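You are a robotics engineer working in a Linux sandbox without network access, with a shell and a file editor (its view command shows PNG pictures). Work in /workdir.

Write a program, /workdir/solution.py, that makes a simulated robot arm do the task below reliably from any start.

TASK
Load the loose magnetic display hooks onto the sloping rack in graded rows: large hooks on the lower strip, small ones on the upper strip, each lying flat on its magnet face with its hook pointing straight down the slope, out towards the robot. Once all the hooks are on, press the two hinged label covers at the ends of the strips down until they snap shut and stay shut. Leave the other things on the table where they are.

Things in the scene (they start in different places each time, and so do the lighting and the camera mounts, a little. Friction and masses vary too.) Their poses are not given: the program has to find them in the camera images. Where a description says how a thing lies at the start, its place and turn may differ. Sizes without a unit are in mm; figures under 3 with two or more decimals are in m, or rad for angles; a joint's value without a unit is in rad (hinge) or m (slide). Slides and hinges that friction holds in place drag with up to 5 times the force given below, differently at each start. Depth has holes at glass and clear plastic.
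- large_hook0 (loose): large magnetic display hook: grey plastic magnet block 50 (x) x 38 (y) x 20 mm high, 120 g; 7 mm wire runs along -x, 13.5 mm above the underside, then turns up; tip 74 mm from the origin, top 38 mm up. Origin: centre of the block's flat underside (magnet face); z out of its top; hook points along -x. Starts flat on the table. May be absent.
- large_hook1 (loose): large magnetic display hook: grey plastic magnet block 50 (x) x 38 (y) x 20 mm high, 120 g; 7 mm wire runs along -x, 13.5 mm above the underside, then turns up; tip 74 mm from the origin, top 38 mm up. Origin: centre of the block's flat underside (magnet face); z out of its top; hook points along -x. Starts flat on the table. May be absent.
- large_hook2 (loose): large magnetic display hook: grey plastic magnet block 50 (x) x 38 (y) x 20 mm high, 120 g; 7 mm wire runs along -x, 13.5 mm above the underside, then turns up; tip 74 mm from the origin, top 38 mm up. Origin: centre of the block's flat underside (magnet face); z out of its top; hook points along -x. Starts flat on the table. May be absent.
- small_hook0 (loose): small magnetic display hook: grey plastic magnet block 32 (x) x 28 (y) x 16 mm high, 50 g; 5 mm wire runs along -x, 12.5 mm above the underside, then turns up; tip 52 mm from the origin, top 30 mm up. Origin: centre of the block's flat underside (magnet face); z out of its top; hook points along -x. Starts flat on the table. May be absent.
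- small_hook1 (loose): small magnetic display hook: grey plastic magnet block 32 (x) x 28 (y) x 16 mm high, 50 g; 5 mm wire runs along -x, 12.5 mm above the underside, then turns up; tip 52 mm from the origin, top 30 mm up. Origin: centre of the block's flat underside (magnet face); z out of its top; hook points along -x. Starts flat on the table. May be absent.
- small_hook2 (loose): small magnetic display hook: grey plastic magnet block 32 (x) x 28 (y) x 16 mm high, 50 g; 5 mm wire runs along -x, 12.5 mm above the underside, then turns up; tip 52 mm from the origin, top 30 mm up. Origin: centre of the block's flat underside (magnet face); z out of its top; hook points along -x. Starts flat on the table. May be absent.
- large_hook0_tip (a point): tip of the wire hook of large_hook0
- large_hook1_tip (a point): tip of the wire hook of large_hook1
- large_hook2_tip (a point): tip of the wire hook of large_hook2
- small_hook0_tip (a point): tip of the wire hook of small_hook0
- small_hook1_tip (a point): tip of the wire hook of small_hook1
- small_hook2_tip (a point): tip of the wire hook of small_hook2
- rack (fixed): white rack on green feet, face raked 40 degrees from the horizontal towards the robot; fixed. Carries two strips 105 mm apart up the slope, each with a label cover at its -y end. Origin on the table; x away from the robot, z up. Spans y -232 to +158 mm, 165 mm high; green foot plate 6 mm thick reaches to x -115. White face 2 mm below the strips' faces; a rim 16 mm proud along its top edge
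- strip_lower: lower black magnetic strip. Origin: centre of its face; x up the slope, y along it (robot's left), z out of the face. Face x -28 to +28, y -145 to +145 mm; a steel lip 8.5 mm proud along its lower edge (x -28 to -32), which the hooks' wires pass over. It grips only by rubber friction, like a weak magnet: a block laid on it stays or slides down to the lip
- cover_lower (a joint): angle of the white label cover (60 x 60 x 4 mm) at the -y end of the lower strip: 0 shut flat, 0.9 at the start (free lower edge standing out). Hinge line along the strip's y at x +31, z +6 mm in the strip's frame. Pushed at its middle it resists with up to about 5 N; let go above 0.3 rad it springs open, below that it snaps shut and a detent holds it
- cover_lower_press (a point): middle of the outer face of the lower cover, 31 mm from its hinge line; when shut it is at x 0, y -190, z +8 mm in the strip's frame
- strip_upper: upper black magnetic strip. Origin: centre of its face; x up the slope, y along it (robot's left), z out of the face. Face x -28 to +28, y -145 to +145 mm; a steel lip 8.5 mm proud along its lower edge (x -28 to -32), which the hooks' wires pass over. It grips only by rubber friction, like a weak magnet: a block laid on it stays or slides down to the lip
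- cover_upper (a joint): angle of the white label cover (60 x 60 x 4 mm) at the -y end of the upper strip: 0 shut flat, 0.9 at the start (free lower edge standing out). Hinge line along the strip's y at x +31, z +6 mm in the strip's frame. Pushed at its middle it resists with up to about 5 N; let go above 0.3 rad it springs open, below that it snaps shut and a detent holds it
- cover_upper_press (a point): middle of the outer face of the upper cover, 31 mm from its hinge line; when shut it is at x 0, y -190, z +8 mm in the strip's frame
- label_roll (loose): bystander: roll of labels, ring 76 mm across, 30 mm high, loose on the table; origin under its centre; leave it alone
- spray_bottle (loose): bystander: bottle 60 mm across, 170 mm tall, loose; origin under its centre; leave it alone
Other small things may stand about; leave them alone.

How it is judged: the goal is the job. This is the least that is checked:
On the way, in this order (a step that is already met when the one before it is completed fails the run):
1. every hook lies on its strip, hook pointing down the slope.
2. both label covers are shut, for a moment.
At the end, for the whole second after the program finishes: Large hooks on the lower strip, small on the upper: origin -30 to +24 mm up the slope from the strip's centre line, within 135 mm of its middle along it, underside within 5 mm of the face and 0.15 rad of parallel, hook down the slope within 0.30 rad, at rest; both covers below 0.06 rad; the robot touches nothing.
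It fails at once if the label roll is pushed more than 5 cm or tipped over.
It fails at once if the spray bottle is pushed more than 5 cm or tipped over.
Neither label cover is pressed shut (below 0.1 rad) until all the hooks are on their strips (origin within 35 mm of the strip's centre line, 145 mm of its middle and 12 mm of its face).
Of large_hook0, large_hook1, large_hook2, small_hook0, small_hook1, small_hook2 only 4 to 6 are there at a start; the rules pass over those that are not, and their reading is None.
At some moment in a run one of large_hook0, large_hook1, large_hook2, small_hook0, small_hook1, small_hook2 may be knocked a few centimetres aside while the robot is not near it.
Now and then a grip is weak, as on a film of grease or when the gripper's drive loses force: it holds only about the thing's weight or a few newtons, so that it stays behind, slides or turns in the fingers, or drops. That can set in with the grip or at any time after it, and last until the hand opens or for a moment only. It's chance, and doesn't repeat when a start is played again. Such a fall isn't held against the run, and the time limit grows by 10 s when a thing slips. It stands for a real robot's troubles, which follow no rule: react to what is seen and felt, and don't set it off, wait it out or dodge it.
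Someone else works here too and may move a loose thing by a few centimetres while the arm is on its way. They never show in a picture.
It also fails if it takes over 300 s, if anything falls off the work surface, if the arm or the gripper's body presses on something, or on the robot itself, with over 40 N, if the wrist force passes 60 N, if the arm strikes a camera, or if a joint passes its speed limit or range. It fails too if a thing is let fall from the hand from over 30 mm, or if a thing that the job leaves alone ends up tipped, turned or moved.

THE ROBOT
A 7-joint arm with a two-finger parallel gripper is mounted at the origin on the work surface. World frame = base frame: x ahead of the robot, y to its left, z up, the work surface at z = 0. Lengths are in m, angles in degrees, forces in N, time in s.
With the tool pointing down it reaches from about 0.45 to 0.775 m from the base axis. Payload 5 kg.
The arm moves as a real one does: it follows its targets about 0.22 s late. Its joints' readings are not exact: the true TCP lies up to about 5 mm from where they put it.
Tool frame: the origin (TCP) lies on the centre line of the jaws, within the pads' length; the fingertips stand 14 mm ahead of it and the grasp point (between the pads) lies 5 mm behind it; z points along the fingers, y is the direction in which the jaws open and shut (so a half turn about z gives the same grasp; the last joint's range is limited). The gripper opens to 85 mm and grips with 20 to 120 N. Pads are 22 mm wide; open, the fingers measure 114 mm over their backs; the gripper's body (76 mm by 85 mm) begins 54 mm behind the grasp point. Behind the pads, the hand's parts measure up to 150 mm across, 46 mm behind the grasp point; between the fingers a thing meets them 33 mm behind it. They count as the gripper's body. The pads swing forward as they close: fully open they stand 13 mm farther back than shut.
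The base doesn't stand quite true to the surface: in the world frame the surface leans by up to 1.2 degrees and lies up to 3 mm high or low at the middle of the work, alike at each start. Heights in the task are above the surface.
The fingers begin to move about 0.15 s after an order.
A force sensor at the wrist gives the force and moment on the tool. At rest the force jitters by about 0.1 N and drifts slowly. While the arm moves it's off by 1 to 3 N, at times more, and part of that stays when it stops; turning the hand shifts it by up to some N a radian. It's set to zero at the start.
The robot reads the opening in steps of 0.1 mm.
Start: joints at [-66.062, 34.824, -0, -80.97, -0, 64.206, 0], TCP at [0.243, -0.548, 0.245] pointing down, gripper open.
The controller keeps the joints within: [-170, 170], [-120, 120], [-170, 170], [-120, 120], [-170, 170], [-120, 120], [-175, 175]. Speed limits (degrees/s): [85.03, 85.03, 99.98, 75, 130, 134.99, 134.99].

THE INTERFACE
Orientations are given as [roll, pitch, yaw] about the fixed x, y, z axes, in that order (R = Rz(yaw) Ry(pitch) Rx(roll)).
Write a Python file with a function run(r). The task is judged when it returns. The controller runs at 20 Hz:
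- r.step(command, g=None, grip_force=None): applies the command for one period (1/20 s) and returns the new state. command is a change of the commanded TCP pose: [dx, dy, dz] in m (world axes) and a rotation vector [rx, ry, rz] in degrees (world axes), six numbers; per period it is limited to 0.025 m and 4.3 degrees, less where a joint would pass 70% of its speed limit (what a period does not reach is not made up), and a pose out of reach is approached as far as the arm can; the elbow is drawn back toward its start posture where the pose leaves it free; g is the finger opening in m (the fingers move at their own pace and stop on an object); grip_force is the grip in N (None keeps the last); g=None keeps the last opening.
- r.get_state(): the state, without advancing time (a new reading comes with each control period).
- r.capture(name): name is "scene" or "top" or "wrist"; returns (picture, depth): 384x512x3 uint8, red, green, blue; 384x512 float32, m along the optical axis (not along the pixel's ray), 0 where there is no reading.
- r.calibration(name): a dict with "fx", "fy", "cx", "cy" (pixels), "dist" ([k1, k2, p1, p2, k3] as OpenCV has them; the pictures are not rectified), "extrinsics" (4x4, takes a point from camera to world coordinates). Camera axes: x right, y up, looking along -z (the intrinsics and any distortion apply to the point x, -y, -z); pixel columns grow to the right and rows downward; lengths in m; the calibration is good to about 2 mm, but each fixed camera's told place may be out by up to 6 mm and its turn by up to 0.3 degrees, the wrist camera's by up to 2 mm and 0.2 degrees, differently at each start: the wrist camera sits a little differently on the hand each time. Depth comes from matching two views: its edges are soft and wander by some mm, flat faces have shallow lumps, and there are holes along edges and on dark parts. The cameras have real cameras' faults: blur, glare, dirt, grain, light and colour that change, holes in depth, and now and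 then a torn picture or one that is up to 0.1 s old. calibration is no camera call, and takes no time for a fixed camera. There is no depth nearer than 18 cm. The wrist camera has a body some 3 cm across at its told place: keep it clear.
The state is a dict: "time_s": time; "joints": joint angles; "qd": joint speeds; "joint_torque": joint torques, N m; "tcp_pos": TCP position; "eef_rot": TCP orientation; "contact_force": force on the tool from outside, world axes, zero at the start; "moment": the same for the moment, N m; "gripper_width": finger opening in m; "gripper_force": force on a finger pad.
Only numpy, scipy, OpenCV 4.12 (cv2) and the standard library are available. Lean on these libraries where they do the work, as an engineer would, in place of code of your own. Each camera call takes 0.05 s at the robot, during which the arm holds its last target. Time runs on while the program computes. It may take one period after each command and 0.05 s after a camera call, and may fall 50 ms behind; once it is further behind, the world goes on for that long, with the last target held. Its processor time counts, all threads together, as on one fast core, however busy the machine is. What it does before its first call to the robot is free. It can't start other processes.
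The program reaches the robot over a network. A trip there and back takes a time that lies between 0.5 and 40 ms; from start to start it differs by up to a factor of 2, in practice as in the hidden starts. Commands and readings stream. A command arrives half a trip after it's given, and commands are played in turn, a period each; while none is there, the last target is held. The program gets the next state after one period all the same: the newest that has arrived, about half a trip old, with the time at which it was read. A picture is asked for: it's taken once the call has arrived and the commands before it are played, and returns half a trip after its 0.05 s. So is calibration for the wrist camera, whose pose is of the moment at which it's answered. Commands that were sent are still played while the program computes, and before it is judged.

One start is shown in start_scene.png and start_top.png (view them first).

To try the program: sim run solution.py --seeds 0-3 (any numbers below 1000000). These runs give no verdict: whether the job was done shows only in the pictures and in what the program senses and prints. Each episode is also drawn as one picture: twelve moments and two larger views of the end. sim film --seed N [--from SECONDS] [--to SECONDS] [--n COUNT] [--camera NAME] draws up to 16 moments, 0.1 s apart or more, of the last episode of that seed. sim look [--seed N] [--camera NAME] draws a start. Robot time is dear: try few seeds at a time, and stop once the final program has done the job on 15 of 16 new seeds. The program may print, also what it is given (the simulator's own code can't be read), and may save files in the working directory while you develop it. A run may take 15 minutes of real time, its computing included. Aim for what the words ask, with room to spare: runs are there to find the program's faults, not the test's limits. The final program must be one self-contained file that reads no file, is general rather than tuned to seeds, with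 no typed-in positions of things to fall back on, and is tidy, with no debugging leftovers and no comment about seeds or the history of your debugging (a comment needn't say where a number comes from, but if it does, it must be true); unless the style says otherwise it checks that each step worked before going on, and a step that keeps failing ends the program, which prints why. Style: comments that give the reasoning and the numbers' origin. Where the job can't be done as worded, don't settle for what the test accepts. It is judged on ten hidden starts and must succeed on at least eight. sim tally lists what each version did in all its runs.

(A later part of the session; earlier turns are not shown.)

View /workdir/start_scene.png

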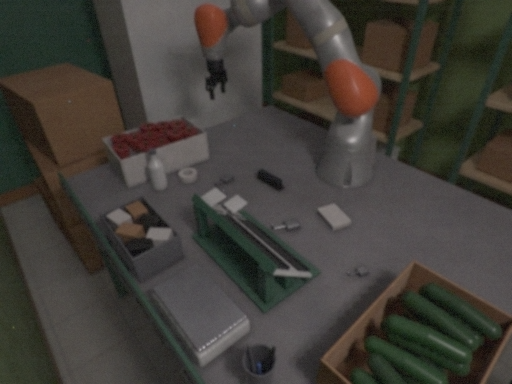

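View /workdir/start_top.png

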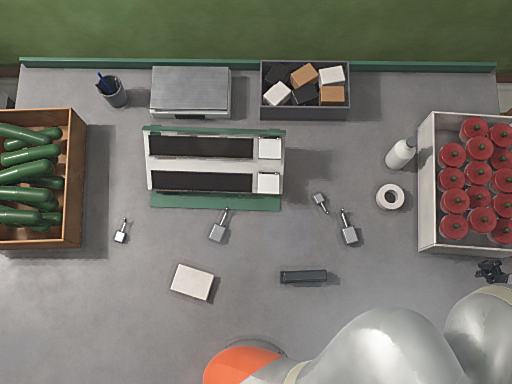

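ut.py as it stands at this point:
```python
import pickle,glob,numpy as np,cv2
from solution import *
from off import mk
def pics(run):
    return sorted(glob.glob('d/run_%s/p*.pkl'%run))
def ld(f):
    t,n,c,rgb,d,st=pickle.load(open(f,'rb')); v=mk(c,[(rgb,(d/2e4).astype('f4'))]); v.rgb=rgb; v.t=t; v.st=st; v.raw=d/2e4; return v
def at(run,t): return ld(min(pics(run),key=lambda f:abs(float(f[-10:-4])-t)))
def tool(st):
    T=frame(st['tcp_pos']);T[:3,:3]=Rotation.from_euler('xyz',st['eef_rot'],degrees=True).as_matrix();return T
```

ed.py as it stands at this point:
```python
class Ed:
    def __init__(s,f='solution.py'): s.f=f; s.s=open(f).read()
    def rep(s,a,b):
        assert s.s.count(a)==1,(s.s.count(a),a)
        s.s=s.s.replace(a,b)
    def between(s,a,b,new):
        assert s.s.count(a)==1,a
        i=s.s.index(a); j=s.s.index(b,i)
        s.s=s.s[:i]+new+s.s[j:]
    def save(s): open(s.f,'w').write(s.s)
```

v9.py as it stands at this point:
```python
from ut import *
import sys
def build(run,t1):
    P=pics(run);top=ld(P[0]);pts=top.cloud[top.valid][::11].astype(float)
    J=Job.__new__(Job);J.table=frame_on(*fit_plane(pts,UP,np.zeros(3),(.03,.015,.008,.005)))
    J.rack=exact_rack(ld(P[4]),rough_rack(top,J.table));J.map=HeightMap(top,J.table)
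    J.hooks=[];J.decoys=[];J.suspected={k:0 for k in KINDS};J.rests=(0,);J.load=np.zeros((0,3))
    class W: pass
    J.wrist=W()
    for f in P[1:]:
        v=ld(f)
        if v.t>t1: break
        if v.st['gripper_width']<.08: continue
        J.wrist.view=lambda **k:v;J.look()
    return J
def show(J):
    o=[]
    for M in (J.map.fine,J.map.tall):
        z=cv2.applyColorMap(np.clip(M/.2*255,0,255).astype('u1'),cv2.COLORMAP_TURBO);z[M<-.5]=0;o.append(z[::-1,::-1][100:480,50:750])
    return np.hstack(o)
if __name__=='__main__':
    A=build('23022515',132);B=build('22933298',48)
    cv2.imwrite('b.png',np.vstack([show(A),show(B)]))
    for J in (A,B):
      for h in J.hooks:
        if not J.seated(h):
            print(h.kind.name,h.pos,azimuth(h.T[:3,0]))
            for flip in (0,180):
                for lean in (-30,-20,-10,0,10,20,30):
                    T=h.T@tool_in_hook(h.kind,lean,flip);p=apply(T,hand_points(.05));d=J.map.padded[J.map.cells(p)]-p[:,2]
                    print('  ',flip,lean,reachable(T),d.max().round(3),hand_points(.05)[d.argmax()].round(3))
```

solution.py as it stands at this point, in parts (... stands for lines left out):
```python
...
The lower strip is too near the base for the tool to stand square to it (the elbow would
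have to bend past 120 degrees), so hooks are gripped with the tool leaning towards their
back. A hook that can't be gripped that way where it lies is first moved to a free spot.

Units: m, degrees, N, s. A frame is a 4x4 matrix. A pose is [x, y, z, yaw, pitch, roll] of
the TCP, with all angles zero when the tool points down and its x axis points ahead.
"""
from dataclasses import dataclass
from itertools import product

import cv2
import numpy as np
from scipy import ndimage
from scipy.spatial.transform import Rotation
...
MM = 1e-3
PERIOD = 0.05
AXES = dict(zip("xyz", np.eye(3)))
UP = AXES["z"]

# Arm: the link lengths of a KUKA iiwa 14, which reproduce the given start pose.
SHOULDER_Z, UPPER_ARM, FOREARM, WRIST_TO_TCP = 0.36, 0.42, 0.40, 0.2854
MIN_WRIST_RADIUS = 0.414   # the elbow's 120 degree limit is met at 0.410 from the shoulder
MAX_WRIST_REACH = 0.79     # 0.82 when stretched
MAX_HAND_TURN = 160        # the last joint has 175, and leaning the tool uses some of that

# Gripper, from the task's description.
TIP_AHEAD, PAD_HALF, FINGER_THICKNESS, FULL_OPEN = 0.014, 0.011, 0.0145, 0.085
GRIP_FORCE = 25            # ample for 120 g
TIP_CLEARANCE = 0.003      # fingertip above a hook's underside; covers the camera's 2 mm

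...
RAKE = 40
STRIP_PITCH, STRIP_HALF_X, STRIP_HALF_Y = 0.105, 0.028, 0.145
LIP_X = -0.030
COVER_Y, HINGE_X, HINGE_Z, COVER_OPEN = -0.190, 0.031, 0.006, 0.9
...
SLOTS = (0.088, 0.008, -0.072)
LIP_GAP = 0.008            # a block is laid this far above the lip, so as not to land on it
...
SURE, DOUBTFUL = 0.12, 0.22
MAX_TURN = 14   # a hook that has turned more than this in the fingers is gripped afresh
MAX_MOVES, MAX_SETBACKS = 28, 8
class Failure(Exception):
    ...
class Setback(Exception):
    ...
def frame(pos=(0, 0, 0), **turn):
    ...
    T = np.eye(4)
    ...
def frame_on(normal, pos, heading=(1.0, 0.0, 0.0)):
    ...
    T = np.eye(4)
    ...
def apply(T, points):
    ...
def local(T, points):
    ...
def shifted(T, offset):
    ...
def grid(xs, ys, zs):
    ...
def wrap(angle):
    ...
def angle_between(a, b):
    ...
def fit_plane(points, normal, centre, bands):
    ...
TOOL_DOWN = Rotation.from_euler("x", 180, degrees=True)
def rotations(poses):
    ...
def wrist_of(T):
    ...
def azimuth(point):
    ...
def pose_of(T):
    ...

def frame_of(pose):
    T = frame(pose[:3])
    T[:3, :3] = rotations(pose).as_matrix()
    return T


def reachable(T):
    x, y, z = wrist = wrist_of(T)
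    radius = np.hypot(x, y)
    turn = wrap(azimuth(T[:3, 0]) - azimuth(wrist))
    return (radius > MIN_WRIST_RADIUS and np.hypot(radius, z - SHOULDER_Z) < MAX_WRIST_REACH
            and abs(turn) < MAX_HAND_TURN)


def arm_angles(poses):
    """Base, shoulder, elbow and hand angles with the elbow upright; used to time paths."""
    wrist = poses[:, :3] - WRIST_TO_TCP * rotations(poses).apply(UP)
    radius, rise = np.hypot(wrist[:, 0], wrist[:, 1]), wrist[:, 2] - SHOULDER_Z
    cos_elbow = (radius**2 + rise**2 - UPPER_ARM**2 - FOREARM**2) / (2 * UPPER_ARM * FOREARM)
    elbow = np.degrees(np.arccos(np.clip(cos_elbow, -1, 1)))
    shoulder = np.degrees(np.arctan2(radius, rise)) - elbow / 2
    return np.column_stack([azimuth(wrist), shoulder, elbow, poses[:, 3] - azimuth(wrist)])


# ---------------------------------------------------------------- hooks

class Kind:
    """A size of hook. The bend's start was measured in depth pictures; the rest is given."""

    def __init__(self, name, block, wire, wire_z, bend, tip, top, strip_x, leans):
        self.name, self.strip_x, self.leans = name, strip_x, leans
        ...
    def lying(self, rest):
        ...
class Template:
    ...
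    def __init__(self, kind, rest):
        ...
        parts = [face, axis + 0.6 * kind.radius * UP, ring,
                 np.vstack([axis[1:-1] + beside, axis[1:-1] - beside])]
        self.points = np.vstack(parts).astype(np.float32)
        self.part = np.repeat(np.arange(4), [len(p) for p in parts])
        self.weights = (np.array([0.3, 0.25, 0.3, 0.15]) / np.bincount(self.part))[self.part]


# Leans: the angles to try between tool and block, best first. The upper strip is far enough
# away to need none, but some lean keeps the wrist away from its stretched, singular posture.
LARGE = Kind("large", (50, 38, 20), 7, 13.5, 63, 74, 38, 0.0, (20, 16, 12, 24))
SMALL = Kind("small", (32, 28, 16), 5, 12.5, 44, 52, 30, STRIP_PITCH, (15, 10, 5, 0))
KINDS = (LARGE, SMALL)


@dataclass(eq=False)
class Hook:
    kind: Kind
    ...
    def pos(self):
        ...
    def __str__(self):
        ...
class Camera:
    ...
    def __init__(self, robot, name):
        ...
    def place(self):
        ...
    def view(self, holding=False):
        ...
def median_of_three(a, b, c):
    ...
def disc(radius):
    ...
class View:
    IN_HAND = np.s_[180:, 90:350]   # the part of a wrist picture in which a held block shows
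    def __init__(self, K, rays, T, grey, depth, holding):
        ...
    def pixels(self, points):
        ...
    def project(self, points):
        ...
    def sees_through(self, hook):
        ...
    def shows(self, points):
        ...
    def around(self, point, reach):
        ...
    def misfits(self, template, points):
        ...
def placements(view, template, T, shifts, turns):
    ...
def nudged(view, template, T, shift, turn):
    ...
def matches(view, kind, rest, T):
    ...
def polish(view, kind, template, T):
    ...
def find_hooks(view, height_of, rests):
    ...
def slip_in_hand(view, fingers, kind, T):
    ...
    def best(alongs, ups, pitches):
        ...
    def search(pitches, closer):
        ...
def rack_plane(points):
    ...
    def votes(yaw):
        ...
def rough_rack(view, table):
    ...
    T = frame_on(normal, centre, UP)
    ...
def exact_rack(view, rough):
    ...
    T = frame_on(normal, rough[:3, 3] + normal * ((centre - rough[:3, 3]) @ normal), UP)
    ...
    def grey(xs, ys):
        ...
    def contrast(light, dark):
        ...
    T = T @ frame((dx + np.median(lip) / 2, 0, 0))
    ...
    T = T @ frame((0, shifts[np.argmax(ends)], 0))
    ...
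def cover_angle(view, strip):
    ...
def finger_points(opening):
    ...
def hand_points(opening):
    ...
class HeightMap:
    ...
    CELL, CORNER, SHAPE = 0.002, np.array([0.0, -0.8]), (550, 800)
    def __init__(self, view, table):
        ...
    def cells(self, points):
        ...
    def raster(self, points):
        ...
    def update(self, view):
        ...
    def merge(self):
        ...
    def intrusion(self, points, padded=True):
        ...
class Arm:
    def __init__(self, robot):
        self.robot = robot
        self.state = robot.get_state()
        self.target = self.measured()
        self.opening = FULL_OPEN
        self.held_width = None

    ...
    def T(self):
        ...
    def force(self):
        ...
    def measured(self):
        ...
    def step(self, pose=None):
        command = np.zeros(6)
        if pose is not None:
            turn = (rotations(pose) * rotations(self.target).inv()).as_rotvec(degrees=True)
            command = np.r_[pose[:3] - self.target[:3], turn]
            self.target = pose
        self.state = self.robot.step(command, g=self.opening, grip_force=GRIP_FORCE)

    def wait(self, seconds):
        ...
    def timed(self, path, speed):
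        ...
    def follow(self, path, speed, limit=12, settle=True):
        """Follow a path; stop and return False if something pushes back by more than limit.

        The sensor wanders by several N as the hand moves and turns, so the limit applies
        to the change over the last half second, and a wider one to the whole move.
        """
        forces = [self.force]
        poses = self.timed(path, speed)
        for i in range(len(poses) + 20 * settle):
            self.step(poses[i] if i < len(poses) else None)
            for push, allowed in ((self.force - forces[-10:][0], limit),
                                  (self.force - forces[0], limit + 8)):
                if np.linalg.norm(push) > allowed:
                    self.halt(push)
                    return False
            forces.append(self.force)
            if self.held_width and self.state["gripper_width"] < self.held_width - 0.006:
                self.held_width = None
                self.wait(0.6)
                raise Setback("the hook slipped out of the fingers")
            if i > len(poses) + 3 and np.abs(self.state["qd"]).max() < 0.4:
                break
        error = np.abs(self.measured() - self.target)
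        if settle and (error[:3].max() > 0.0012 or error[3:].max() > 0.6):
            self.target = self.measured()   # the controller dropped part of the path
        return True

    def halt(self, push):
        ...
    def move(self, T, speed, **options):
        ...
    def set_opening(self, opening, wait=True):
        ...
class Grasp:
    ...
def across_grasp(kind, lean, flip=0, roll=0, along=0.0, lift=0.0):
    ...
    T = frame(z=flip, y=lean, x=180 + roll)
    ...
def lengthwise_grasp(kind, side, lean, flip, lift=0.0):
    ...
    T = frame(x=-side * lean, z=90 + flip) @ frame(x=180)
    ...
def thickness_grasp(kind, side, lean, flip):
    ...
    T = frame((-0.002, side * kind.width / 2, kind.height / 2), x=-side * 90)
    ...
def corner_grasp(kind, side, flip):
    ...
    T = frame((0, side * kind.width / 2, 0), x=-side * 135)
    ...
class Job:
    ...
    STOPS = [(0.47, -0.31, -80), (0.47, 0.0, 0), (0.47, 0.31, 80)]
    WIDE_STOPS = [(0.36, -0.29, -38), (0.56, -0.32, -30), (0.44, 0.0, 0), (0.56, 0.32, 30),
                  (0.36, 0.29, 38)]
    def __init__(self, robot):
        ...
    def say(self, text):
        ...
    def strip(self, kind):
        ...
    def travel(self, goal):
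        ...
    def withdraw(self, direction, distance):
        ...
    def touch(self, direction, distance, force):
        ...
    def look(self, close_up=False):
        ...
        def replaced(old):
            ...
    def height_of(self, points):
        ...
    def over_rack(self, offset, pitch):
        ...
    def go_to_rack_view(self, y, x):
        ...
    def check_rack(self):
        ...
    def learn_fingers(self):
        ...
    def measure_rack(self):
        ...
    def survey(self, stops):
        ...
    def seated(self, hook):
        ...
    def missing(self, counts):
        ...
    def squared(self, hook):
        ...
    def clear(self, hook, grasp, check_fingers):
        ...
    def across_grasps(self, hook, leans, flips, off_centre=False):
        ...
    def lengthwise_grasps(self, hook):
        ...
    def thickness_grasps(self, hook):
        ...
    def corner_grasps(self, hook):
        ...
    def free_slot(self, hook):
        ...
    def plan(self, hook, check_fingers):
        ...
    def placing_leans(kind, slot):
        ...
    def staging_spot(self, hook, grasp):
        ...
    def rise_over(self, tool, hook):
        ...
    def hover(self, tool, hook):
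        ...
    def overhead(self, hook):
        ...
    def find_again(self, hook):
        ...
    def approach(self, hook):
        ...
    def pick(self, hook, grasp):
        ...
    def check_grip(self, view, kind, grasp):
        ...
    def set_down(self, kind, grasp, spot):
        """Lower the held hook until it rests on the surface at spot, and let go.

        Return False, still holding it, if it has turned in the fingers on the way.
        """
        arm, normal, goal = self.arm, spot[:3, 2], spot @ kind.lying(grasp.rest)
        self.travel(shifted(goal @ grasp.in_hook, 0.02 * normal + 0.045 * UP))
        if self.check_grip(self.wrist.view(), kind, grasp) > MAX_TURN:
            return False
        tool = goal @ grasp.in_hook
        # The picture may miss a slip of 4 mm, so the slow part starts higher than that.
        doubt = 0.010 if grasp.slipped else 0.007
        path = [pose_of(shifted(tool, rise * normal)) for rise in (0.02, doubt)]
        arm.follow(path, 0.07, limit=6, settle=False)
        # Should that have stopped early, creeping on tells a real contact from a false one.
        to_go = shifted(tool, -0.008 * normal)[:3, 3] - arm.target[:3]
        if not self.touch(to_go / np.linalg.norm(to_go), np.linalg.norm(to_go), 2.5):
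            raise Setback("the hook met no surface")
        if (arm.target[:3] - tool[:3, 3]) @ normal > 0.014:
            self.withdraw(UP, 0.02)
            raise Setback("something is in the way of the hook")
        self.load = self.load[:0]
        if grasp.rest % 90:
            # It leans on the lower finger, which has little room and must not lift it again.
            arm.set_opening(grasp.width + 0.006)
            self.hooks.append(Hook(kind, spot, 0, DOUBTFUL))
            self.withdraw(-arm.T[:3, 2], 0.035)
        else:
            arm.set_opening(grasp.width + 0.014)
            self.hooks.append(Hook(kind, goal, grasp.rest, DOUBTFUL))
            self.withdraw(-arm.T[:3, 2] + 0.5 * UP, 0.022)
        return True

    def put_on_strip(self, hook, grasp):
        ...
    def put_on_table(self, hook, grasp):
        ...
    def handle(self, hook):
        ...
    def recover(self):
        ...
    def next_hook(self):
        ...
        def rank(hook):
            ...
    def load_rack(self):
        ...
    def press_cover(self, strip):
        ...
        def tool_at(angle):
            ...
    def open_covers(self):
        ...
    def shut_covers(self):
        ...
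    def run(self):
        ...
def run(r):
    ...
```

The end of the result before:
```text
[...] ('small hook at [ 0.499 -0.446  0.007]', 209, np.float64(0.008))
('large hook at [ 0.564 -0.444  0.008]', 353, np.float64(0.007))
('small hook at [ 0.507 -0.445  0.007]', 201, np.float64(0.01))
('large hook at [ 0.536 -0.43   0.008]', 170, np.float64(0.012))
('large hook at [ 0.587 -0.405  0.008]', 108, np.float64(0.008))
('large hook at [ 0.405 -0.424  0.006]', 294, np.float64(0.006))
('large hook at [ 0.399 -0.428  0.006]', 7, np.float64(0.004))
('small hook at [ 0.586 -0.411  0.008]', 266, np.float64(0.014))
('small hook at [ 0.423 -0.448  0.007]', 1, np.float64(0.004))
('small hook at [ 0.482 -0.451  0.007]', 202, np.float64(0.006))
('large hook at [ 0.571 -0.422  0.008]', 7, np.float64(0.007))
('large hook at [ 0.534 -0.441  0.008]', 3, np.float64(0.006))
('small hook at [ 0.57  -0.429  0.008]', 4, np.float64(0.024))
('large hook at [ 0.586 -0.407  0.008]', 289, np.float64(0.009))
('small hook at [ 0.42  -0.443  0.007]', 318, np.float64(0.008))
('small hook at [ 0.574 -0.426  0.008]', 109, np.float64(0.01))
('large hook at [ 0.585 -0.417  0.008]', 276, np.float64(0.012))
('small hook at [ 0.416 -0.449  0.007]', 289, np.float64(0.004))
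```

```bash
cd /workdir; python3 - <<'E'
from ut import *
log=pickle.load(open('d/run_26116006/log.pkl','rb'))
for s,c,g in log:
    if 50.5<s['time_s']<52 or 107.7<s['time_s']<109: print(round(s['time_s'],2),(s['tcp_pos']*1e3).round(1),pose_of(tool(s))[3:].round(1),s['contact_force'].round(1),round(s['gripper_width']*1e3,1),round(s['gripper_force'],1))
E
sim film --seed 106 --from 50.5 --to 52 --n 8 --camera wrist
```

```text
50.52 [510.7 371.1  25. ] [35.3 19.8 -0.3] [-0.6 -0.7  0.4] 56.0 0.0
50.58 [510.7 371.1  23.9] [35.3 19.8 -0.3] [-0.4 -0.3  0.5] 56.0 0.0
50.62 [510.7 371.1  23.1] [35.3 19.8 -0.3] [-0.5 -0.3  0.5] 56.0 0.0
50.67 [510.7 371.1  22.7] [35.3 19.8 -0.3] [-0.7 -0.3  0.5] 56.0 0.0
50.73 [510.8 371.1  22.4] [35.3 19.8 -0.3] [-0.5 -0.4  0.5] 56.0 0.0
50.77 [510.8 371.1  22.2] [35.3 19.8 -0.3] [-0.4 -0.3  0.7] 56.0 0.0
50.83 [510.8 371.1  22.1] [35.3 19.8 -0.3] [-0.5 -0.2  0.7] 56.0 0.0
50.88 [510.8 371.1  22. ] [35.3 19.8 -0.3] [-0.5 -0.4  0.5] 56.0 0.0
50.92 [510.8 371.1  21.9] [35.3 19.8 -0.3] [-0.7 -0.3  0.5] 56.0 0.0
50.98 [510.8 371.1  21.9] [35.3 19.8 -0.3] [-0.6 -0.2  0.4] 52.5 0.0
51.02 [510.8 371.1  21.9] [35.3 19.8 -0.3] [-0.7 -0.5  0.5] 45.3 0.0
51.08 [510.8 371.1  21.9] [35.3 19.8 -0.3] [-0.4  0.7  3.3] 37.9 3.5
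51.12 [510.8 371.2  22. ] [35.3 19.8 -0.3] [-0.5 -0.4  3.4] 37.4 25.6
51.17 [510.8 371.2  22. ] [35.3 19.8 -0.3] [-0.3 -0.3  3.8] 37.4 25.8
51.23 [510.8 371.2  22. ] [35.3 19.8 -0.3] [-0.3 -0.4  4.1] 37.4 25.8
51.27 [510.8 371.2  22. ] [35.3 19.8 -0.3] [-0.2 -0.3  2.9] 37.4 25.8
51.33 [510.8 371.2  21.9] [35.3 19.8 -0.3] [-0.2 -0.1  0.3] 37.8 8.7
51.38 [510.8 371.2  21.9] [35.3 19.8 -0.3] [-0.4 -0.4  0.2] 37.9 2.9
51.42 [510.8 371.1  22.1] [35.3 19.8 -0.3] [-0.3 -0.5  0.1] 37.9 2.5
51.48 [510.7 371.1  22.8] [35.3 19.8 -0.3] [ 0.  -0.4 -0.1] 37.9 2.5
51.52 [510.7 371.1  24. ] [35.3 19.8 -0.3] [-0.3 -0.6 -0.2] 37.9 2.3
51.58 [510.7 371.1  25.9] [35.3 19.8 -0.3] [-0.1 -0.5  0.1] 37.9 2.1
51.62 [510.7 371.2  28.4] [35.3 19.8 -0.3] [-0.4 -0.8 -0.2] 37.9 1.8
51.67 [510.7 371.2  31.2] [35.3 19.8 -0.3] [-0.7 -1.   0. ] 37.9 1.2
51.73 [510.7 371.3  34. ] [35.3 19.8 -0.3] [-0.3 -1.   0.7] 37.8 1.8
51.77 [510.7 371.3  36.4] [35.3 19.8 -0.3] [-0.5 -0.5  1. ] 34.1 0.0
51.83 [510.7 371.4  38.2] [35.3 19.8 -0.3] [-0.5 -0.3  0.8] 26.1 0.0
51.88 [510.7 371.4  39.7] [35.3 19.8 -0.3] [-0.1 -0.3  0.3] 18.1 0.0
51.92 [510.6 371.3  41.3] [35.3 19.8 -0.3] [-0.2 -0.4  0.7] 10.0 0.0
51.98 [510.6 371.4  42.8] [35.3 19.8 -0.3] [-0.5 -0.6  0.7] 2.1 0.0
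107.72 [510.2 371.7  56.6] [34.6 19.7 -0.3] [-0.7 -0.5  0.5] 56.0 0.0
107.77 [510.2 371.7  54.7] [34.6 19.7 -0.3] [-0.6 -0.6  0.8] 56.0 0.0
107.82 [510.2 371.7  52.7] [34.6 19.7 -0.3] [-0.4 -0.9  0.8] 56.0 0.0
107.87 [510.2 371.7  50.6] [34.6 19.7 -0.3] [-0.4 -0.4  0.5] 56.0 0.0
107.92 [510.2 371.7  48.4] [34.6 19.7 -0.3] [-0.3 -0.6  0.7] 56.0 0.0
107.97 [510.2 371.7  46.2] [34.6 19.7 -0.3] [-0.5 -0.6  0.6] 56.0 0.0
108.02 [510.2 371.7  44. ] [34.6 19.7 -0.3] [-0.3 -0.5  0.6] 56.0 0.0
108.07 [510.2 371.7  41.8] [34.6 19.7 -0.3] [-0.4 -0.4  0.6] 56.0 0.0
108.12 [510.2 371.7  39.6] [34.6 19.7 -0.3] [-0.4 -0.   0.7] 56.0 0.0
108.17 [510.2 371.7  37.4] [34.6 19.7 -0.3] [-0.8 -0.4  0.8] 56.0 0.0
108.22 [510.2 371.7  35.2] [34.6 19.7 -0.3] [-0.9 -0.4  0.7] 56.0 0.0
108.27 [510.2 371.7  33. ] [34.6 19.7 -0.3] [-1.1 -0.4  0.4] 56.0 0.0
108.32 [510.2 371.7  30.8] [34.6 19.7 -0.3] [-0.5 -0.3  0.7] 56.0 0.0
108.37 [510.2 371.7  28.6] [34.6 19.7 -0.3] [-0.9 -0.1  0.6] 56.0 0.0
108.42 [510.2 371.7  26.5] [34.6 19.7 -0.3] [-0.5 -0.2 -0.3] 56.0 0.0
108.47 [510.2 371.7  25. ] [34.6 19.8 -0.3] [-0.7 -0.4 -0.1] 56.0 0.0
108.52 [510.1 371.7  23.9] [34.6 19.8 -0.3] [-0.6 -0.6  0.1] 56.0 0.0
108.57 [510.2 371.7  23.1] [34.6 19.7 -0.3] [-0.4 -0.9  0.2] 56.0 0.0
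108.62 [510.2 371.7  22.7] [34.6 19.7 -0.3] [-0.4 -0.7  0.1] 56.0 0.0
108.67 [510.2 371.7  22.4] [34.6 19.7 -0.3] [-0.4 -0.6  0.6] 56.0 0.0
108.72 [510.2 371.7  22.2] [34.6 19.7 -0.3] [-0.5 -0.2  0.5] 56.0 0.0
108.77 [510.2 371.7  22.1] [34.6 19.7 -0.3] [-0.5 -0.6  0.4] 56.0 0.0
108.82 [510.2 371.7  22. ] [34.6 19.7 -0.3] [-0.5 -0.9  0.3] 56.0 0.0
108.87 [510.2 371.7  21.9] [34.6 19.7 -0.3] [-0.4 -0.7  0.5] 56.0 0.0
108.92 [510.2 371.7  21.9] [34.6 19.7 -0.3] [-0.4 -0.5  0.6] 56.0 0.0
108.97 [510.2 371.7  21.9] [34.6 19.7 -0.3] [-0.6 -0.6  0.5] 56.0 0.0
picture: /workdir/pics/part_5_106.png
```

```bash
cd /workdir; awk 'length>100{print FNR}' solution.py; sim run solution.py --seeds 106 | grep -v drawn
```

```text
seed 106: stopped at 131.32 s: the force at the wrist passed 60 N (131.32 s, 4.66 s of it while the program computed)
  peaks (forces smoothed over 0.04 s; joint_speed as a share of its limit): {'wrist_N': 84.21, 'joint_speed': 0.7}; upsets: ['large_hook1 knocked at 48.1 s']
  printed:
      13.3 s  found 3 large and 2 small hooks
      16.3 s  the large hook at [ 0.42  -0.173  0.005] goes to its strip
      33.9 s  the large hook at [0.539 0.448 0.003] goes to a free spot
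      48.1 s  the large hook at [0.51  0.37  0.002] goes to its strip
      79.4 s  the large hook at [ 0.551 -0.399  0.008] goes to a free spot
      86.5 s  the hook has slid 0 mm and turned 18 degrees in the fingers
      96.5 s  the large hook at [ 0.577 -0.256  0.006] goes to its strip
     113.5 s  the small hook at [ 0.445 -0.09   0.004] goes to its strip
1 run
```

```bash
cd /workdir; sim film --seed 106 --from 128 --to 131.3 --n 12 --camera scene;  sim film --seed 106 --from 128 --to 131.3 --n 12 --camera wrist; sim film --seed 106 --from 64 --to 97 --n 16 --camera scene
```

```text
picture: /workdir/pics/part_6_106.png
picture: /workdir/pics/part_7_106.png
picture: /workdir/pics/part_8_106.png
```

View /workdir/pics/part_6_106.png

View /workdir/pics/part_7_106.png

View /workdir/pics/part_8_106.png

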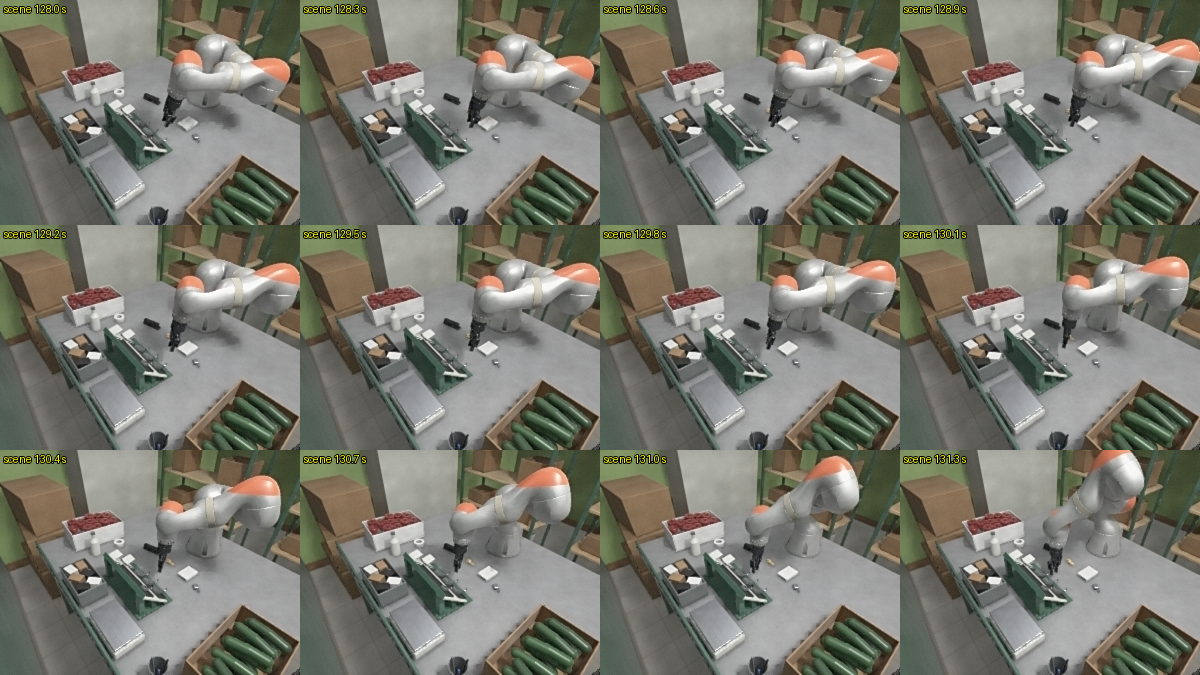

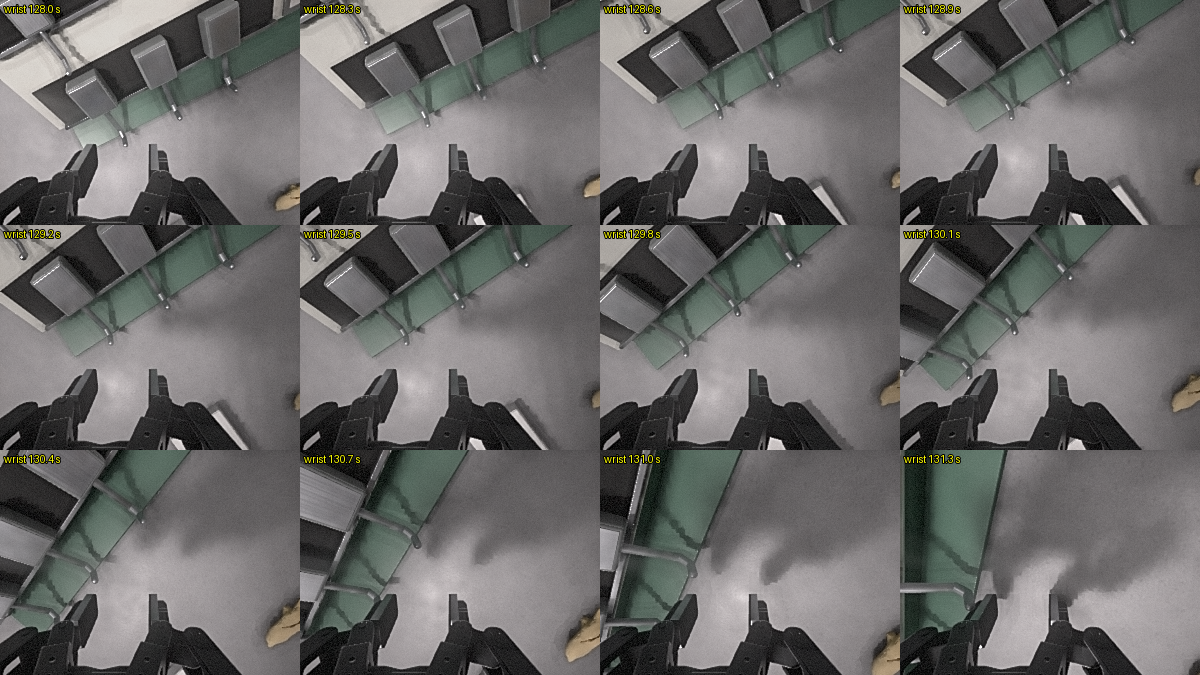

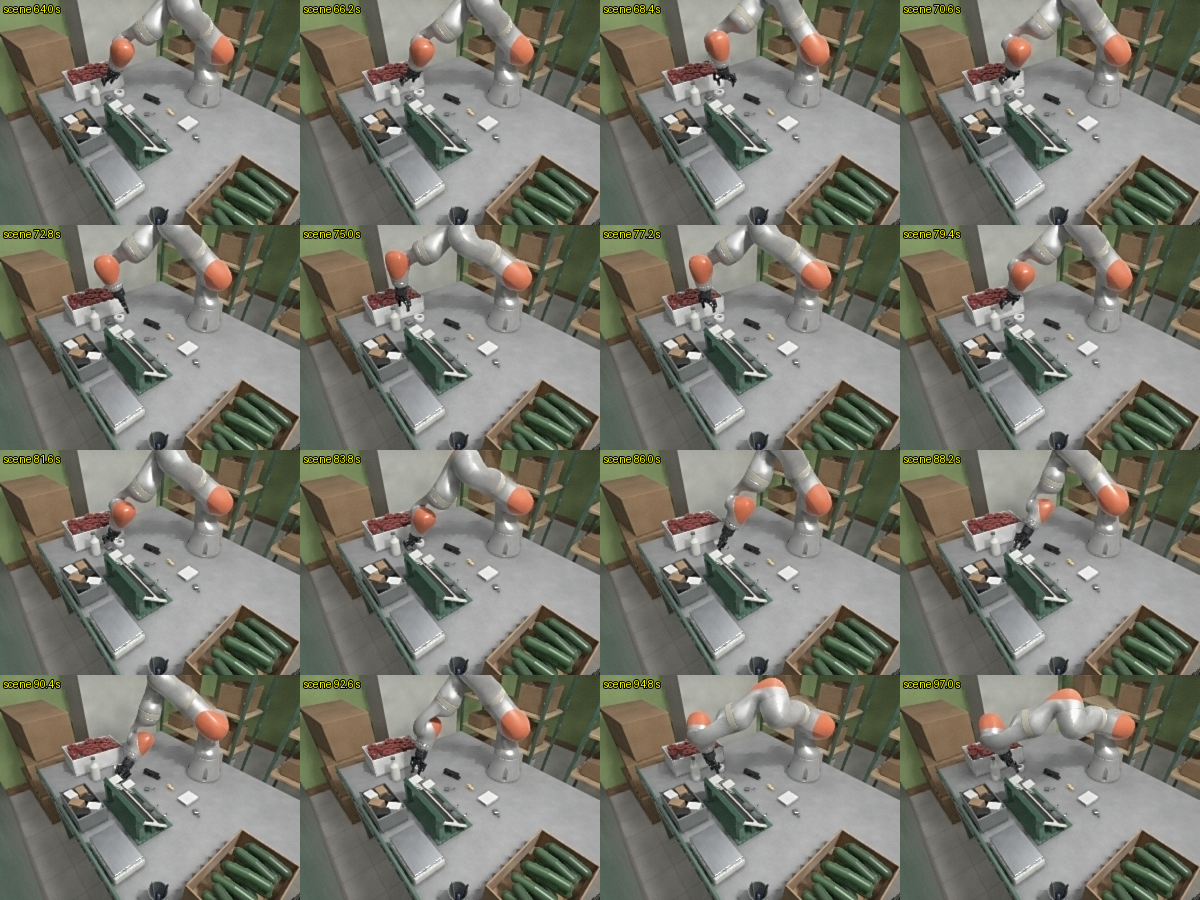

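```bash
cd /workdir; cat > ctl.py <<'E'
from ut import *
Q0=np.radians([-66.062,34.824,0,-80.97,0,64.206,0]);LIM=np.radians([170,120,170,120,170,120,175]);SP=np.radians([85.03,85.03,99.98,75,130,134.99,134.99])*.7*.05
AX=np.array([[0,0,1],[0,1,0],[0,0,1],[0,-1,0],[0,0,1],[0,1,0],[0,0,1.]]);LN=[.36,0,.42,0,.4,0,.2854]
RZ=np.diag([-1,-1,1.])
def fk(q):
    R=np.eye(3);p=np.zeros(3);A=[];P=[]
    for a,l,x in zip(AX,LN,q):
        A.append(R@a);P.append(p);R=R@cv2.Rodrigues(a*x)[0];p=p+R[:,2]*l
    A=np.array(A);return p,R@RZ,np.vstack([np.cross(A,p-np.array(P)).T,A.T])
def step(q,c,k=.05,lam=1e-3,mask=np.array([0,0,1,0,0,0,0.])):
    p,R,J=fk(q);pt=p+c[:3];Rt=cv2.Rodrigues(np.radians(c[3:]))[0]@R;x=q.copy()
    Jp=np.linalg.pinv(J);x=x+(np.eye(7)-Jp@J)@(k*mask*(Q0-q))
    for i in range(3):
        p,R,J=fk(x);e=np.r_[pt-p,cv2.Rodrigues(Rt@R.T)[0].ravel()]
        x=np.clip(x+J.T@np.linalg.solve(J@J.T+lam**2*np.eye(6),e),-LIM,LIM)
    d=x-q;s=max(1,(np.abs(d)/SP).max());return q+d/s,s
if __name__=='__main__':
    log=pickle.load(open('d/run_26116006/log.pkl','rb'))[:1500]
    M=np.array([s['joints'] for s,c,g in log]);rest=np.array([np.abs(s['qd']).max()<1.5 for s,c,g in log])
    for name,mask in (('q3',[0,0,1,0,0,0,0]),('q3q5',[0,0,1,0,1,0,0]),('all',[1]*7),('2-6',[0,1,1,1,1,1,0])):
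      for k in (.02,.05,.1,.2):
        q=Q0.copy();O=[]
        for s,c,g in log: q,_=step(q,c,k,mask=np.array(mask));O.append(np.degrees(q))
        print(name,k,np.abs(np.array(O)-M)[rest].mean(0).round(1))
E
OPENBLAS_NUM_THREADS=1 python3 ctl.py
```

```text
q3 0.02 [2.5 0.2 3.6 0.  4.5 0.4 3.4]
q3 0.05 [2.3 0.2 3.1 0.1 4.4 0.4 3.6]
q3 0.1 [3.3 0.3 4.4 0.1 6.1 0.6 5. ]
q3 0.2 [4.1 0.3 5.4 0.  7.4 0.7 6. ]
q3q5 0.02 [0.8 0.2 1.1 0.1 1.4 0.2 1.1]
q3q5 0.05 [1.8 0.3 2.4 0.1 3.  0.4 2.5]
q3q5 0.1 [2.6 0.3 3.4 0.  4.1 0.4 3.4]
q3q5 0.2 [2.9 0.4 3.8 0.  4.5 0.4 3.7]
all 0.02 [ 9.2  0.9 14.1  0.  15.3  2.  10.7]
all 0.05 [ 8.6  0.9 13.3  0.  13.6  1.9  9.4]
all 0.1 [ 8.3  0.9 12.8  0.  12.8  1.8  8.7]
all 0.2 [ 8.1  0.9 12.6  0.  12.5  1.8  8.5]
2-6 0.02 [0.8 0.1 1.  0.  1.3 0.1 1. ]
2-6 0.05 [1.5 0.2 2.1 0.1 2.5 0.3 2. ]
2-6 0.1 [2.3 0.3 3.1 0.  3.7 0.4 3. ]
2-6 0.2 [2.6 0.3 3.5 0.  4.1 0.4 3.4]
```

```bash
cd /workdir; python3 - <<'E'
from ed import Ed
e=Ed();rep=e.rep
e.between("def reachable(T):","def arm_angles(",'''def reachable(T):
    """Whether the arm gets there with its elbow upright and its wrist bent the usual way."""
    x, y, z = wrist = wrist_of(T)
    radius, rise = np.hypot(x, y), z - SHOULDER_Z
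    turn = wrap(azimuth(T[:3, 0]) - azimuth(wrist))
    if radius < MIN_WRIST_RADIUS or np.hypot(radius, rise) > MAX_WRIST_REACH:
        return False
    outward = np.degrees(np.arctan2(T[:2, 2] @ wrist[:2] / radius, -T[2, 2]))
    bend = 180 - sum(shoulder_and_elbow(radius, rise)) - outward
    return abs(turn) < MAX_HAND_TURN and bend > MIN_WRIST_BEND


def shoulder_and_elbow(radius, rise):
    cos_elbow = (radius**2 + rise**2 - UPPER_ARM**2 - FOREARM**2) / (2 * UPPER_ARM * FOREARM)
    elbow = np.arccos(np.clip(cos_elbow, -1, 1))
    inside = np.arctan2(FOREARM * np.sin(elbow), UPPER_ARM + FOREARM * np.cos(elbow))
    return np.degrees(np.arctan2(radius, rise) - inside), np.degrees(elbow)


''')
e.between("    radius, rise = np.hypot(wrist[:, 0]","    return np.column_stack([azimuth(wrist), shoulder","    shoulder, elbow = shoulder_and_elbow(np.hypot(wrist[:, 0], wrist[:, 1]),\n                                         wrist[:, 2] - SHOULDER_Z)\n")
rep("MAX_HAND_TURN = 160 ","MIN_WRIST_BEND = 8         # past straight the wrist flips and the elbow swings out\nMAX_HAND_TURN = 160 ")
e.save()
E
cat > mc2.py <<'E'
from v9 import *
import ctl,solution,sys,copy
from multiprocessing import Pool
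log=pickle.load(open('d/run_26116006/log.pkl','rb'))[:2500]
MASK=np.array([0,1,1,1,1,1,0.]);K=.015
class Rob:
    def __init__(s): s.q=ctl.Q0.copy();s.h=[s.q]*2;s.m=s.q.copy();s.Q=[];s.S=[];s.qd=np.zeros(7);s.t=0
    def get_state(s):
        p,R,_=ctl.fk(s.m);return dict(time_s=s.t,tcp_pos=p,eef_rot=Rotation.from_matrix(R).as_euler('xyz',degrees=True),qd=s.qd,contact_force=np.zeros(3),gripper_width=.05,joints=np.degrees(s.m))
    def step(s,c,g=None,grip_force=None):
        s.q,k=ctl.step(s.q,c,K,mask=MASK);s.Q.append(np.degrees(s.q));s.S.append(k);s.h=s.h[1:]+[s.q];d=.355*(s.h[0]-s.m);s.m=s.m+d;s.qd=np.degrees(d)*20*(np.abs(c).max()>0 or .7);s.t+=.05
        return s.get_state()
J=build('26116006',14)
for h in J.hooks:
    p=apply(h.T,grid(np.arange(-.085,.033,.001),np.arange(-.025,.025,.001),0));J.map.near[J.map.cells(p)]=h.pos[2]
J.hooks=[];J.map.merge();base=J.map.near.copy();rack0=J.rack.copy()
X,Y=np.meshgrid(np.arange(550)*.002,np.arange(800)*.002-.8,indexing='ij')
dist=ndimage.distance_transform_edt(~(J.map.fine>-local(J.table,np.dstack([X,Y,0*X]))[...,2]+.0045))*.002
def one(a):
    seed,bend=a;solution.MIN_WRIST_BEND=bend
    r=np.random.default_rng(seed);R=Rob();J.arm=Arm(R);v=at('26116006',2.6);J.camera_mount=np.linalg.inv(tool(v.st))@v.T
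    J.rack=frame((r.uniform(.565,.592),r.uniform(-.06,.11),rack0[2,3]),z=r.uniform(-11,11),y=-40.5);n=[0,0,0]
    try:
      J.travel(frame((.47,-.31,.32),z=-80,x=180))
      for i in range(6):
        k=KINDS[i//3]
        while 1:
            xy=r.uniform((.31,-.44),(.66,.45));yaw=r.uniform(0,6.28)
            if np.hypot(*xy)<.42 or np.hypot(*xy)>.72: continue
            pos=np.r_[xy,0];pos[2]=-local(J.table,pos)[2];T=frame_on(J.table[:3,2],pos,(np.cos(yaw),np.sin(yaw),0))
            if (.004 if seed%2 else .025)<dist[J.map.cells(apply(T,k.extremes))].min()<(.03 if seed%2 else 1): break
        h=Hook(k,T,0,0)
        for _ in range(3):
            g,d=J.plan(h,True)
            if g is None: n[2]+=1;break
            J.hover(g.tool,h);J.travel(shifted(g.tool,.04*UP));J.arm.move(g.tool,.045);J.withdraw(UP,.02)
            if d:
                x,_,z=frame(y=-RAKE)[:3,0]*k.strip_x;J.travel(J.over_rack((x-.085,.01,z+.11),-8));s=J.free_slot(h);n[0]+=1
            else: s=J.staging_spot(h,g);n[1]+=1
            t=s@g.in_hook;m=J.map.padded;J.travel(shifted(t,.02*s[:3,2]+.045*UP));J.arm.move(t,.07);J.arm.wait(2);J.withdraw(-t[:3,2]+.5*UP,.022)
            h=Hook(k,s,0,0)
            if d: J.hooks.append(h);break
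      err=''
    except Setback as w: err=str(w)
    J.hooks=[];Q=np.array(R.Q)
    return np.r_[np.abs(Q[:,2]).max(),np.abs(Q[:,4]).max(),Q[:,5].min(),np.abs(Q[:,6]).max(),max(R.S),n,R.t],err
if __name__=='__main__':
  M=np.array([s['joints'] for s,c,g in log]);rest=np.array([np.abs(s['qd']).max()<1.5 for s,c,g in log])
  for k in (.01,.015,.02):
    q=ctl.Q0.copy();O=[]
    for s,c,g in log: q,_=ctl.step(q,c,k,mask=MASK);O.append(np.degrees(q))
    print(k,np.abs(np.array(O)-M)[rest].mean(0).round(1))
  np.set_printoptions(suppress=True,precision=1,linewidth=150)
  for bend in map(float,sys.argv[1:]):
    with Pool(4) as p: R=p.map(one,[(s,bend) for s in range(80)])
    A=np.array([x[0] for x in R]);print('bend',bend,'q3 q5 q6min q7 clip direct regrip none t');print(' max',A.max(0),'\n min',A.min(0),'\n p90',np.percentile(A,90,axis=0),'\n mean',A.mean(0),[x[1] for x in R if x[1]])
E
time OMP_NUM_THREADS=1 OPENBLAS_NUM_THREADS=1 python3 mc2.py -90 3 8
```

```text
0.01 [1.4 0.1 2.1 0.  2.2 0.2 1.6]
0.015 [0.9 0.1 1.3 0.1 1.7 0.1 1.4]
0.02 [0.7 0.1 1.  0.1 1.6 0.2 1.4]
bend -90.0 q3 q5 q6min q7 clip direct regrip none t
 max [ 50.   66.   12.3 153.5   1.4   6.    4.    1.  158.2] 
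 min [ 17.4  28.7 -10.   47.3   1.    5.    0.    0.   82.8] 
 p90 [ 40.3  54.7  11.2 147.9   1.    6.    3.    0.  136.9] 
 mean [ 32.   45.9   4.9 118.6   1.    6.    1.4   0.  116. ] []
bend 3.0 q3 q5 q6min q7 clip direct regrip none t
 max [ 45.1  65.9  12.4 153.5   1.1   6.    4.    1.  158. ] 
 min [17.4 32.5  1.9 47.3  1.   5.   0.   0.  82.6] 
 p90 [ 38.5  54.7  11.5 148.3   1.    6.    3.    0.  136.5] 
 mean [ 30.7  45.9   9.3 118.9   1.    5.9   1.5   0.1 116.7] []
bend 8.0 q3 q5 q6min q7 clip direct regrip none t
 max [ 45.1  64.9  12.7 153.5   1.    6.    4.    1.  157. ] 
 min [17.4 32.5  7.6 47.3  1.   5.   0.   0.  82.6] 
 p90 [ 38.5  54.6  11.7 148.3   1.    6.    3.    0.  137.5] 
 mean [ 30.4  46.1  10.4 119.2   1.    5.9   1.6   0.1 117.6] []

real	2m23.665s
user	8m44.947s
sys	0m0.524s
```

```bash
cd /workdir; python3 - <<'E'
from ut import *
log=pickle.load(open('d/run_26116006/log.pkl','rb'))
p=log[0][0]['tcp_pos'].copy();T=[p.copy()];D=[];rest=0
for s,c,g in log:
    p=p+c[:3];T.append(p.copy());rest=rest+1 if not c.any() else 0
    if rest>12: p=s['tcp_pos'].copy()
    D.append(np.linalg.norm(np.array(T[-12:])-s['tcp_pos'],axis=1).min())
print(np.sort(D)[-10:].round(4))
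from ed import Ed
e=Ed();rep=e.rep
rep("(20, 16, 12, 24))","(20, 16, 24, 28))")
rep("(15, 10, 5, 0))","(15, 10, 20, 5))")
rep("""# Leans: the angles to try between tool and block, best first. The upper strip is far enough
# away to need none, but some lean keeps the wrist away from its stretched, singular posture.""","""# Leans: the angles to try between tool and block, best first. The upper strip is far enough
# away for the elbow, but some lean is needed there too, to keep the wrist bent.""")
rep('''        if self.check_grip(self.wrist.view(), kind, grasp) > MAX_TURN:
            return False
        tool = goal @ grasp.in_hook
''','''        turned = self.check_grip(self.wrist.view(), kind, grasp)
        tool = goal @ grasp.in_hook
        if turned > MAX_TURN or (turned and not reachable(shifted(tool, 0.02 * normal))):
            return False
''')
rep('''            forces.append(self.force)
''','''            forces.append(self.force)
            # Lag cuts corners by a centimetre or so; more means commands are being dropped.
            if np.linalg.norm(np.array(self.trail) - self.state["tcp_pos"], axis=1).min() > 0.02:
                self.wait(0.8)
                self.resync()
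                raise Setback("the arm did not follow its path")
''')
rep('''            self.target = self.measured()   # the controller dropped part of the path
        return True
''','''            self.resync()   # the controller dropped a little of the path
        return True

    def resync(self):
        self.target = self.measured()
        self.trail = deque([self.target[:3]], maxlen=12)   # the targets of the last 0.6 s
''')
rep('''        self.target = self.measured()
        self.opening''','''        self.resync()
        self.opening''')
rep('''            self.target = pose
''','''            self.target = pose
        self.trail.append(self.target[:3])
''')
rep("from dataclasses","from collections import deque\nfrom dataclasses")
e.save()
E
awk 'length>100{print FNR}' solution.py; sim run solution.py --seeds 106,200,201,202 | grep -v drawn
```

```text
[0.0074 0.0074 0.0074 0.0074 0.0074 0.0075 0.0075 0.0075 0.0075 0.0076]
seed 106: ran (198.11 s, 13.72 s of it while the program computed)
  peaks (forces smoothed over 0.04 s; joint_speed as a share of its limit): {'wrist_N': 30.1, 'joint_speed': 0.55}; upsets: ['large_hook1 knocked at 48.1 s']
  printed:
      13.4 s  found 3 large and 2 small hooks
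      16.1 s  the large hook at [ 0.42  -0.173  0.005] goes to its strip
      33.8 s  the large hook at [0.539 0.448 0.003] goes to a free spot
      48.0 s  the large hook at [0.51  0.37  0.002] goes to its strip
      65.3 s  the large hook at [ 0.551 -0.4    0.008] goes to a free spot
      72.4 s  the hook has slid 0 mm and turned 18 degrees in the fingers
      82.0 s  the large hook at [ 0.455 -0.005  0.004] goes to its strip
      98.3 s  the small hook at [ 0.447 -0.091  0.005] goes to its strip
     115.6 s  the small hook at [0.351 0.238 0.002] goes to a free spot
     120.4 s  the hook slipped out of the fingers
     129.5 s  the small hook at [0.352 0.238 0.002] goes to a free spot
     143.6 s  the small hook at [0.417 0.184 0.003] goes to its strip
     195.5 s  covers (upper, lower): -0.01 rad, -0.01 rad
     195.5 s  done: large at [ -1. -71.   0.] mm, large at [-1.  8.  0.] mm, large at [-1. 86.  0.] mm, small at [-12.  87.   1.] mm, small at [-11.   8.   0.] mm
seed 200: ran (135.78 s, 4.19 s of it while the program computed)
  peaks (forces smoothed over 0.04 s; joint_speed as a share of its limit): {'wrist_N': 23.61, 'joint_speed': 0.59}
  printed:
      12.7 s  found 3 large and 3 small hooks
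      17.1 s  the large hook at [0.517 0.323 0.001] goes to its strip
      35.1 s  the large hook at [0.415 0.221 0.001] goes to its strip
      51.5 s  the large hook at [ 0.395  0.402 -0.   ] goes to its strip
      66.7 s  the small hook at [0.458 0.097 0.002] goes to its strip
      84.3 s  the small hook at [ 0.408 -0.216  0.003] goes to its strip
     102.7 s  the small hook at [ 0.456 -0.258  0.004] goes to its strip
     133.8 s  covers (upper, lower): -0.01 rad, -0.01 rad
     133.8 s  done: large at [-2. 87.  0.] mm, large at [-2.  7.  0.] mm, large at [ -2. -70.   0.] mm, small at [-11.   9.   1.] mm, small at [-11. -69.   0.] mm, small at [-12.  88.   0.] mm
seed 201: ran (221.88 s, 20.33 s of it while the program computed)
  peaks (forces smoothed over 0.04 s; joint_speed as a share of its limit): {'wrist_N': 21.88, 'joint_speed': 0.51}; upsets: ['small_hook0 knocked at 11.5 s']
  printed:
      13.5 s  found 3 large and 3 small hooks
      15.9 s  the large hook at [ 0.456 -0.063  0.002] goes to its strip
      21.1 s  the hook slipped out of the fingers
      43.6 s  the large hook at [ 0.446 -0.164  0.003] goes to its strip
      57.3 s  the hook has slid 3 mm and turned 0 degrees in the fingers
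      66.1 s  the large hook at [ 0.371  0.403 -0.   ] goes to a free spot
      80.7 s  the large hook at [ 0.409  0.297 -0.   ] goes to its strip
      96.6 s  the small hook at [0.455 0.127 0.001] goes to its strip
     114.7 s  the small hook at [0.534 0.4   0.001] goes to its strip
     133.1 s  the large hook at [ 0.456 -0.062  0.002] goes to its strip
     140.7 s  the hook has slid 4 mm and turned 0 degrees in the fingers
     166.9 s  the small hook at [ 0.364 -0.426  0.005] goes to a free spot
     185.0 s  the small hook at [ 0.378 -0.336  0.004] goes to its strip
     218.7 s  covers (upper, lower): -0.01 rad, -0.00 rad
     218.7 s  done: large at [-3. 86.  1.] mm, large at [ -1. -71.   0.] mm, large at [-2.  7.  1.] mm, small at [-13.  87.   0.] mm, small at [-11.   8.   0.] mm, small at [-10. -71.   1.] mm
seed 202: ran (238.67 s, 22.81 s of it while the program computed)
  peaks (forces smoothed over 0.04 s; joint_speed as a share of its limit): {'wrist_N': 23.01, 'joint_speed': 0.52}; upsets: ['large_hook2 knocked at 63.0 s']
  printed:
      12.9 s  found 1 large and 3 small hooks
      16.6 s  the large hook at [ 0.436 -0.052  0.004] goes to its strip
      38.6 s  the small hook at [0.48  0.231 0.002] goes to a free spot
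      46.9 s  the hook has slid 4 mm and turned 0 degrees in the fingers
      56.5 s  the small hook at [0.441 0.118 0.002] goes to its strip
      74.3 s  the small hook at [0.462 0.387 0.001] goes to its strip
      91.3 s  the small hook at [ 0.405 -0.289  0.005] goes to a free spot
     109.7 s  the small hook at [ 0.385 -0.194  0.004] goes to its strip
     154.8 s  there is no room to grip the large hook at [0.573 0.294 0.026]
     161.5 s  there is no room to grip the large hook at [0.571 0.293 0.027]
     173.9 s  there is no room to grip the large hook at [0.571 0.292 0.027]
     179.9 s  there is no room to grip the large hook at [0.572 0.292 0.027]
     184.9 s  there is no room to grip the large hook at [0.572 0.293 0.027]
     196.9 s  there is no room to grip the large hook at [0.572 0.293 0.026]
     209.6 s  there is no room to grip the large hook at [0.572 0.293 0.026]
     226.3 s  there is no room to grip the large hook at [0.573 0.293 0.026]
     236.7 s  there is no room to grip the large hook at [0.572 0.293 0.027]
    stopped: too many setbacks; the last: there is no room to grip the large hook at [0.572 0.293 0.027]
4 run
```

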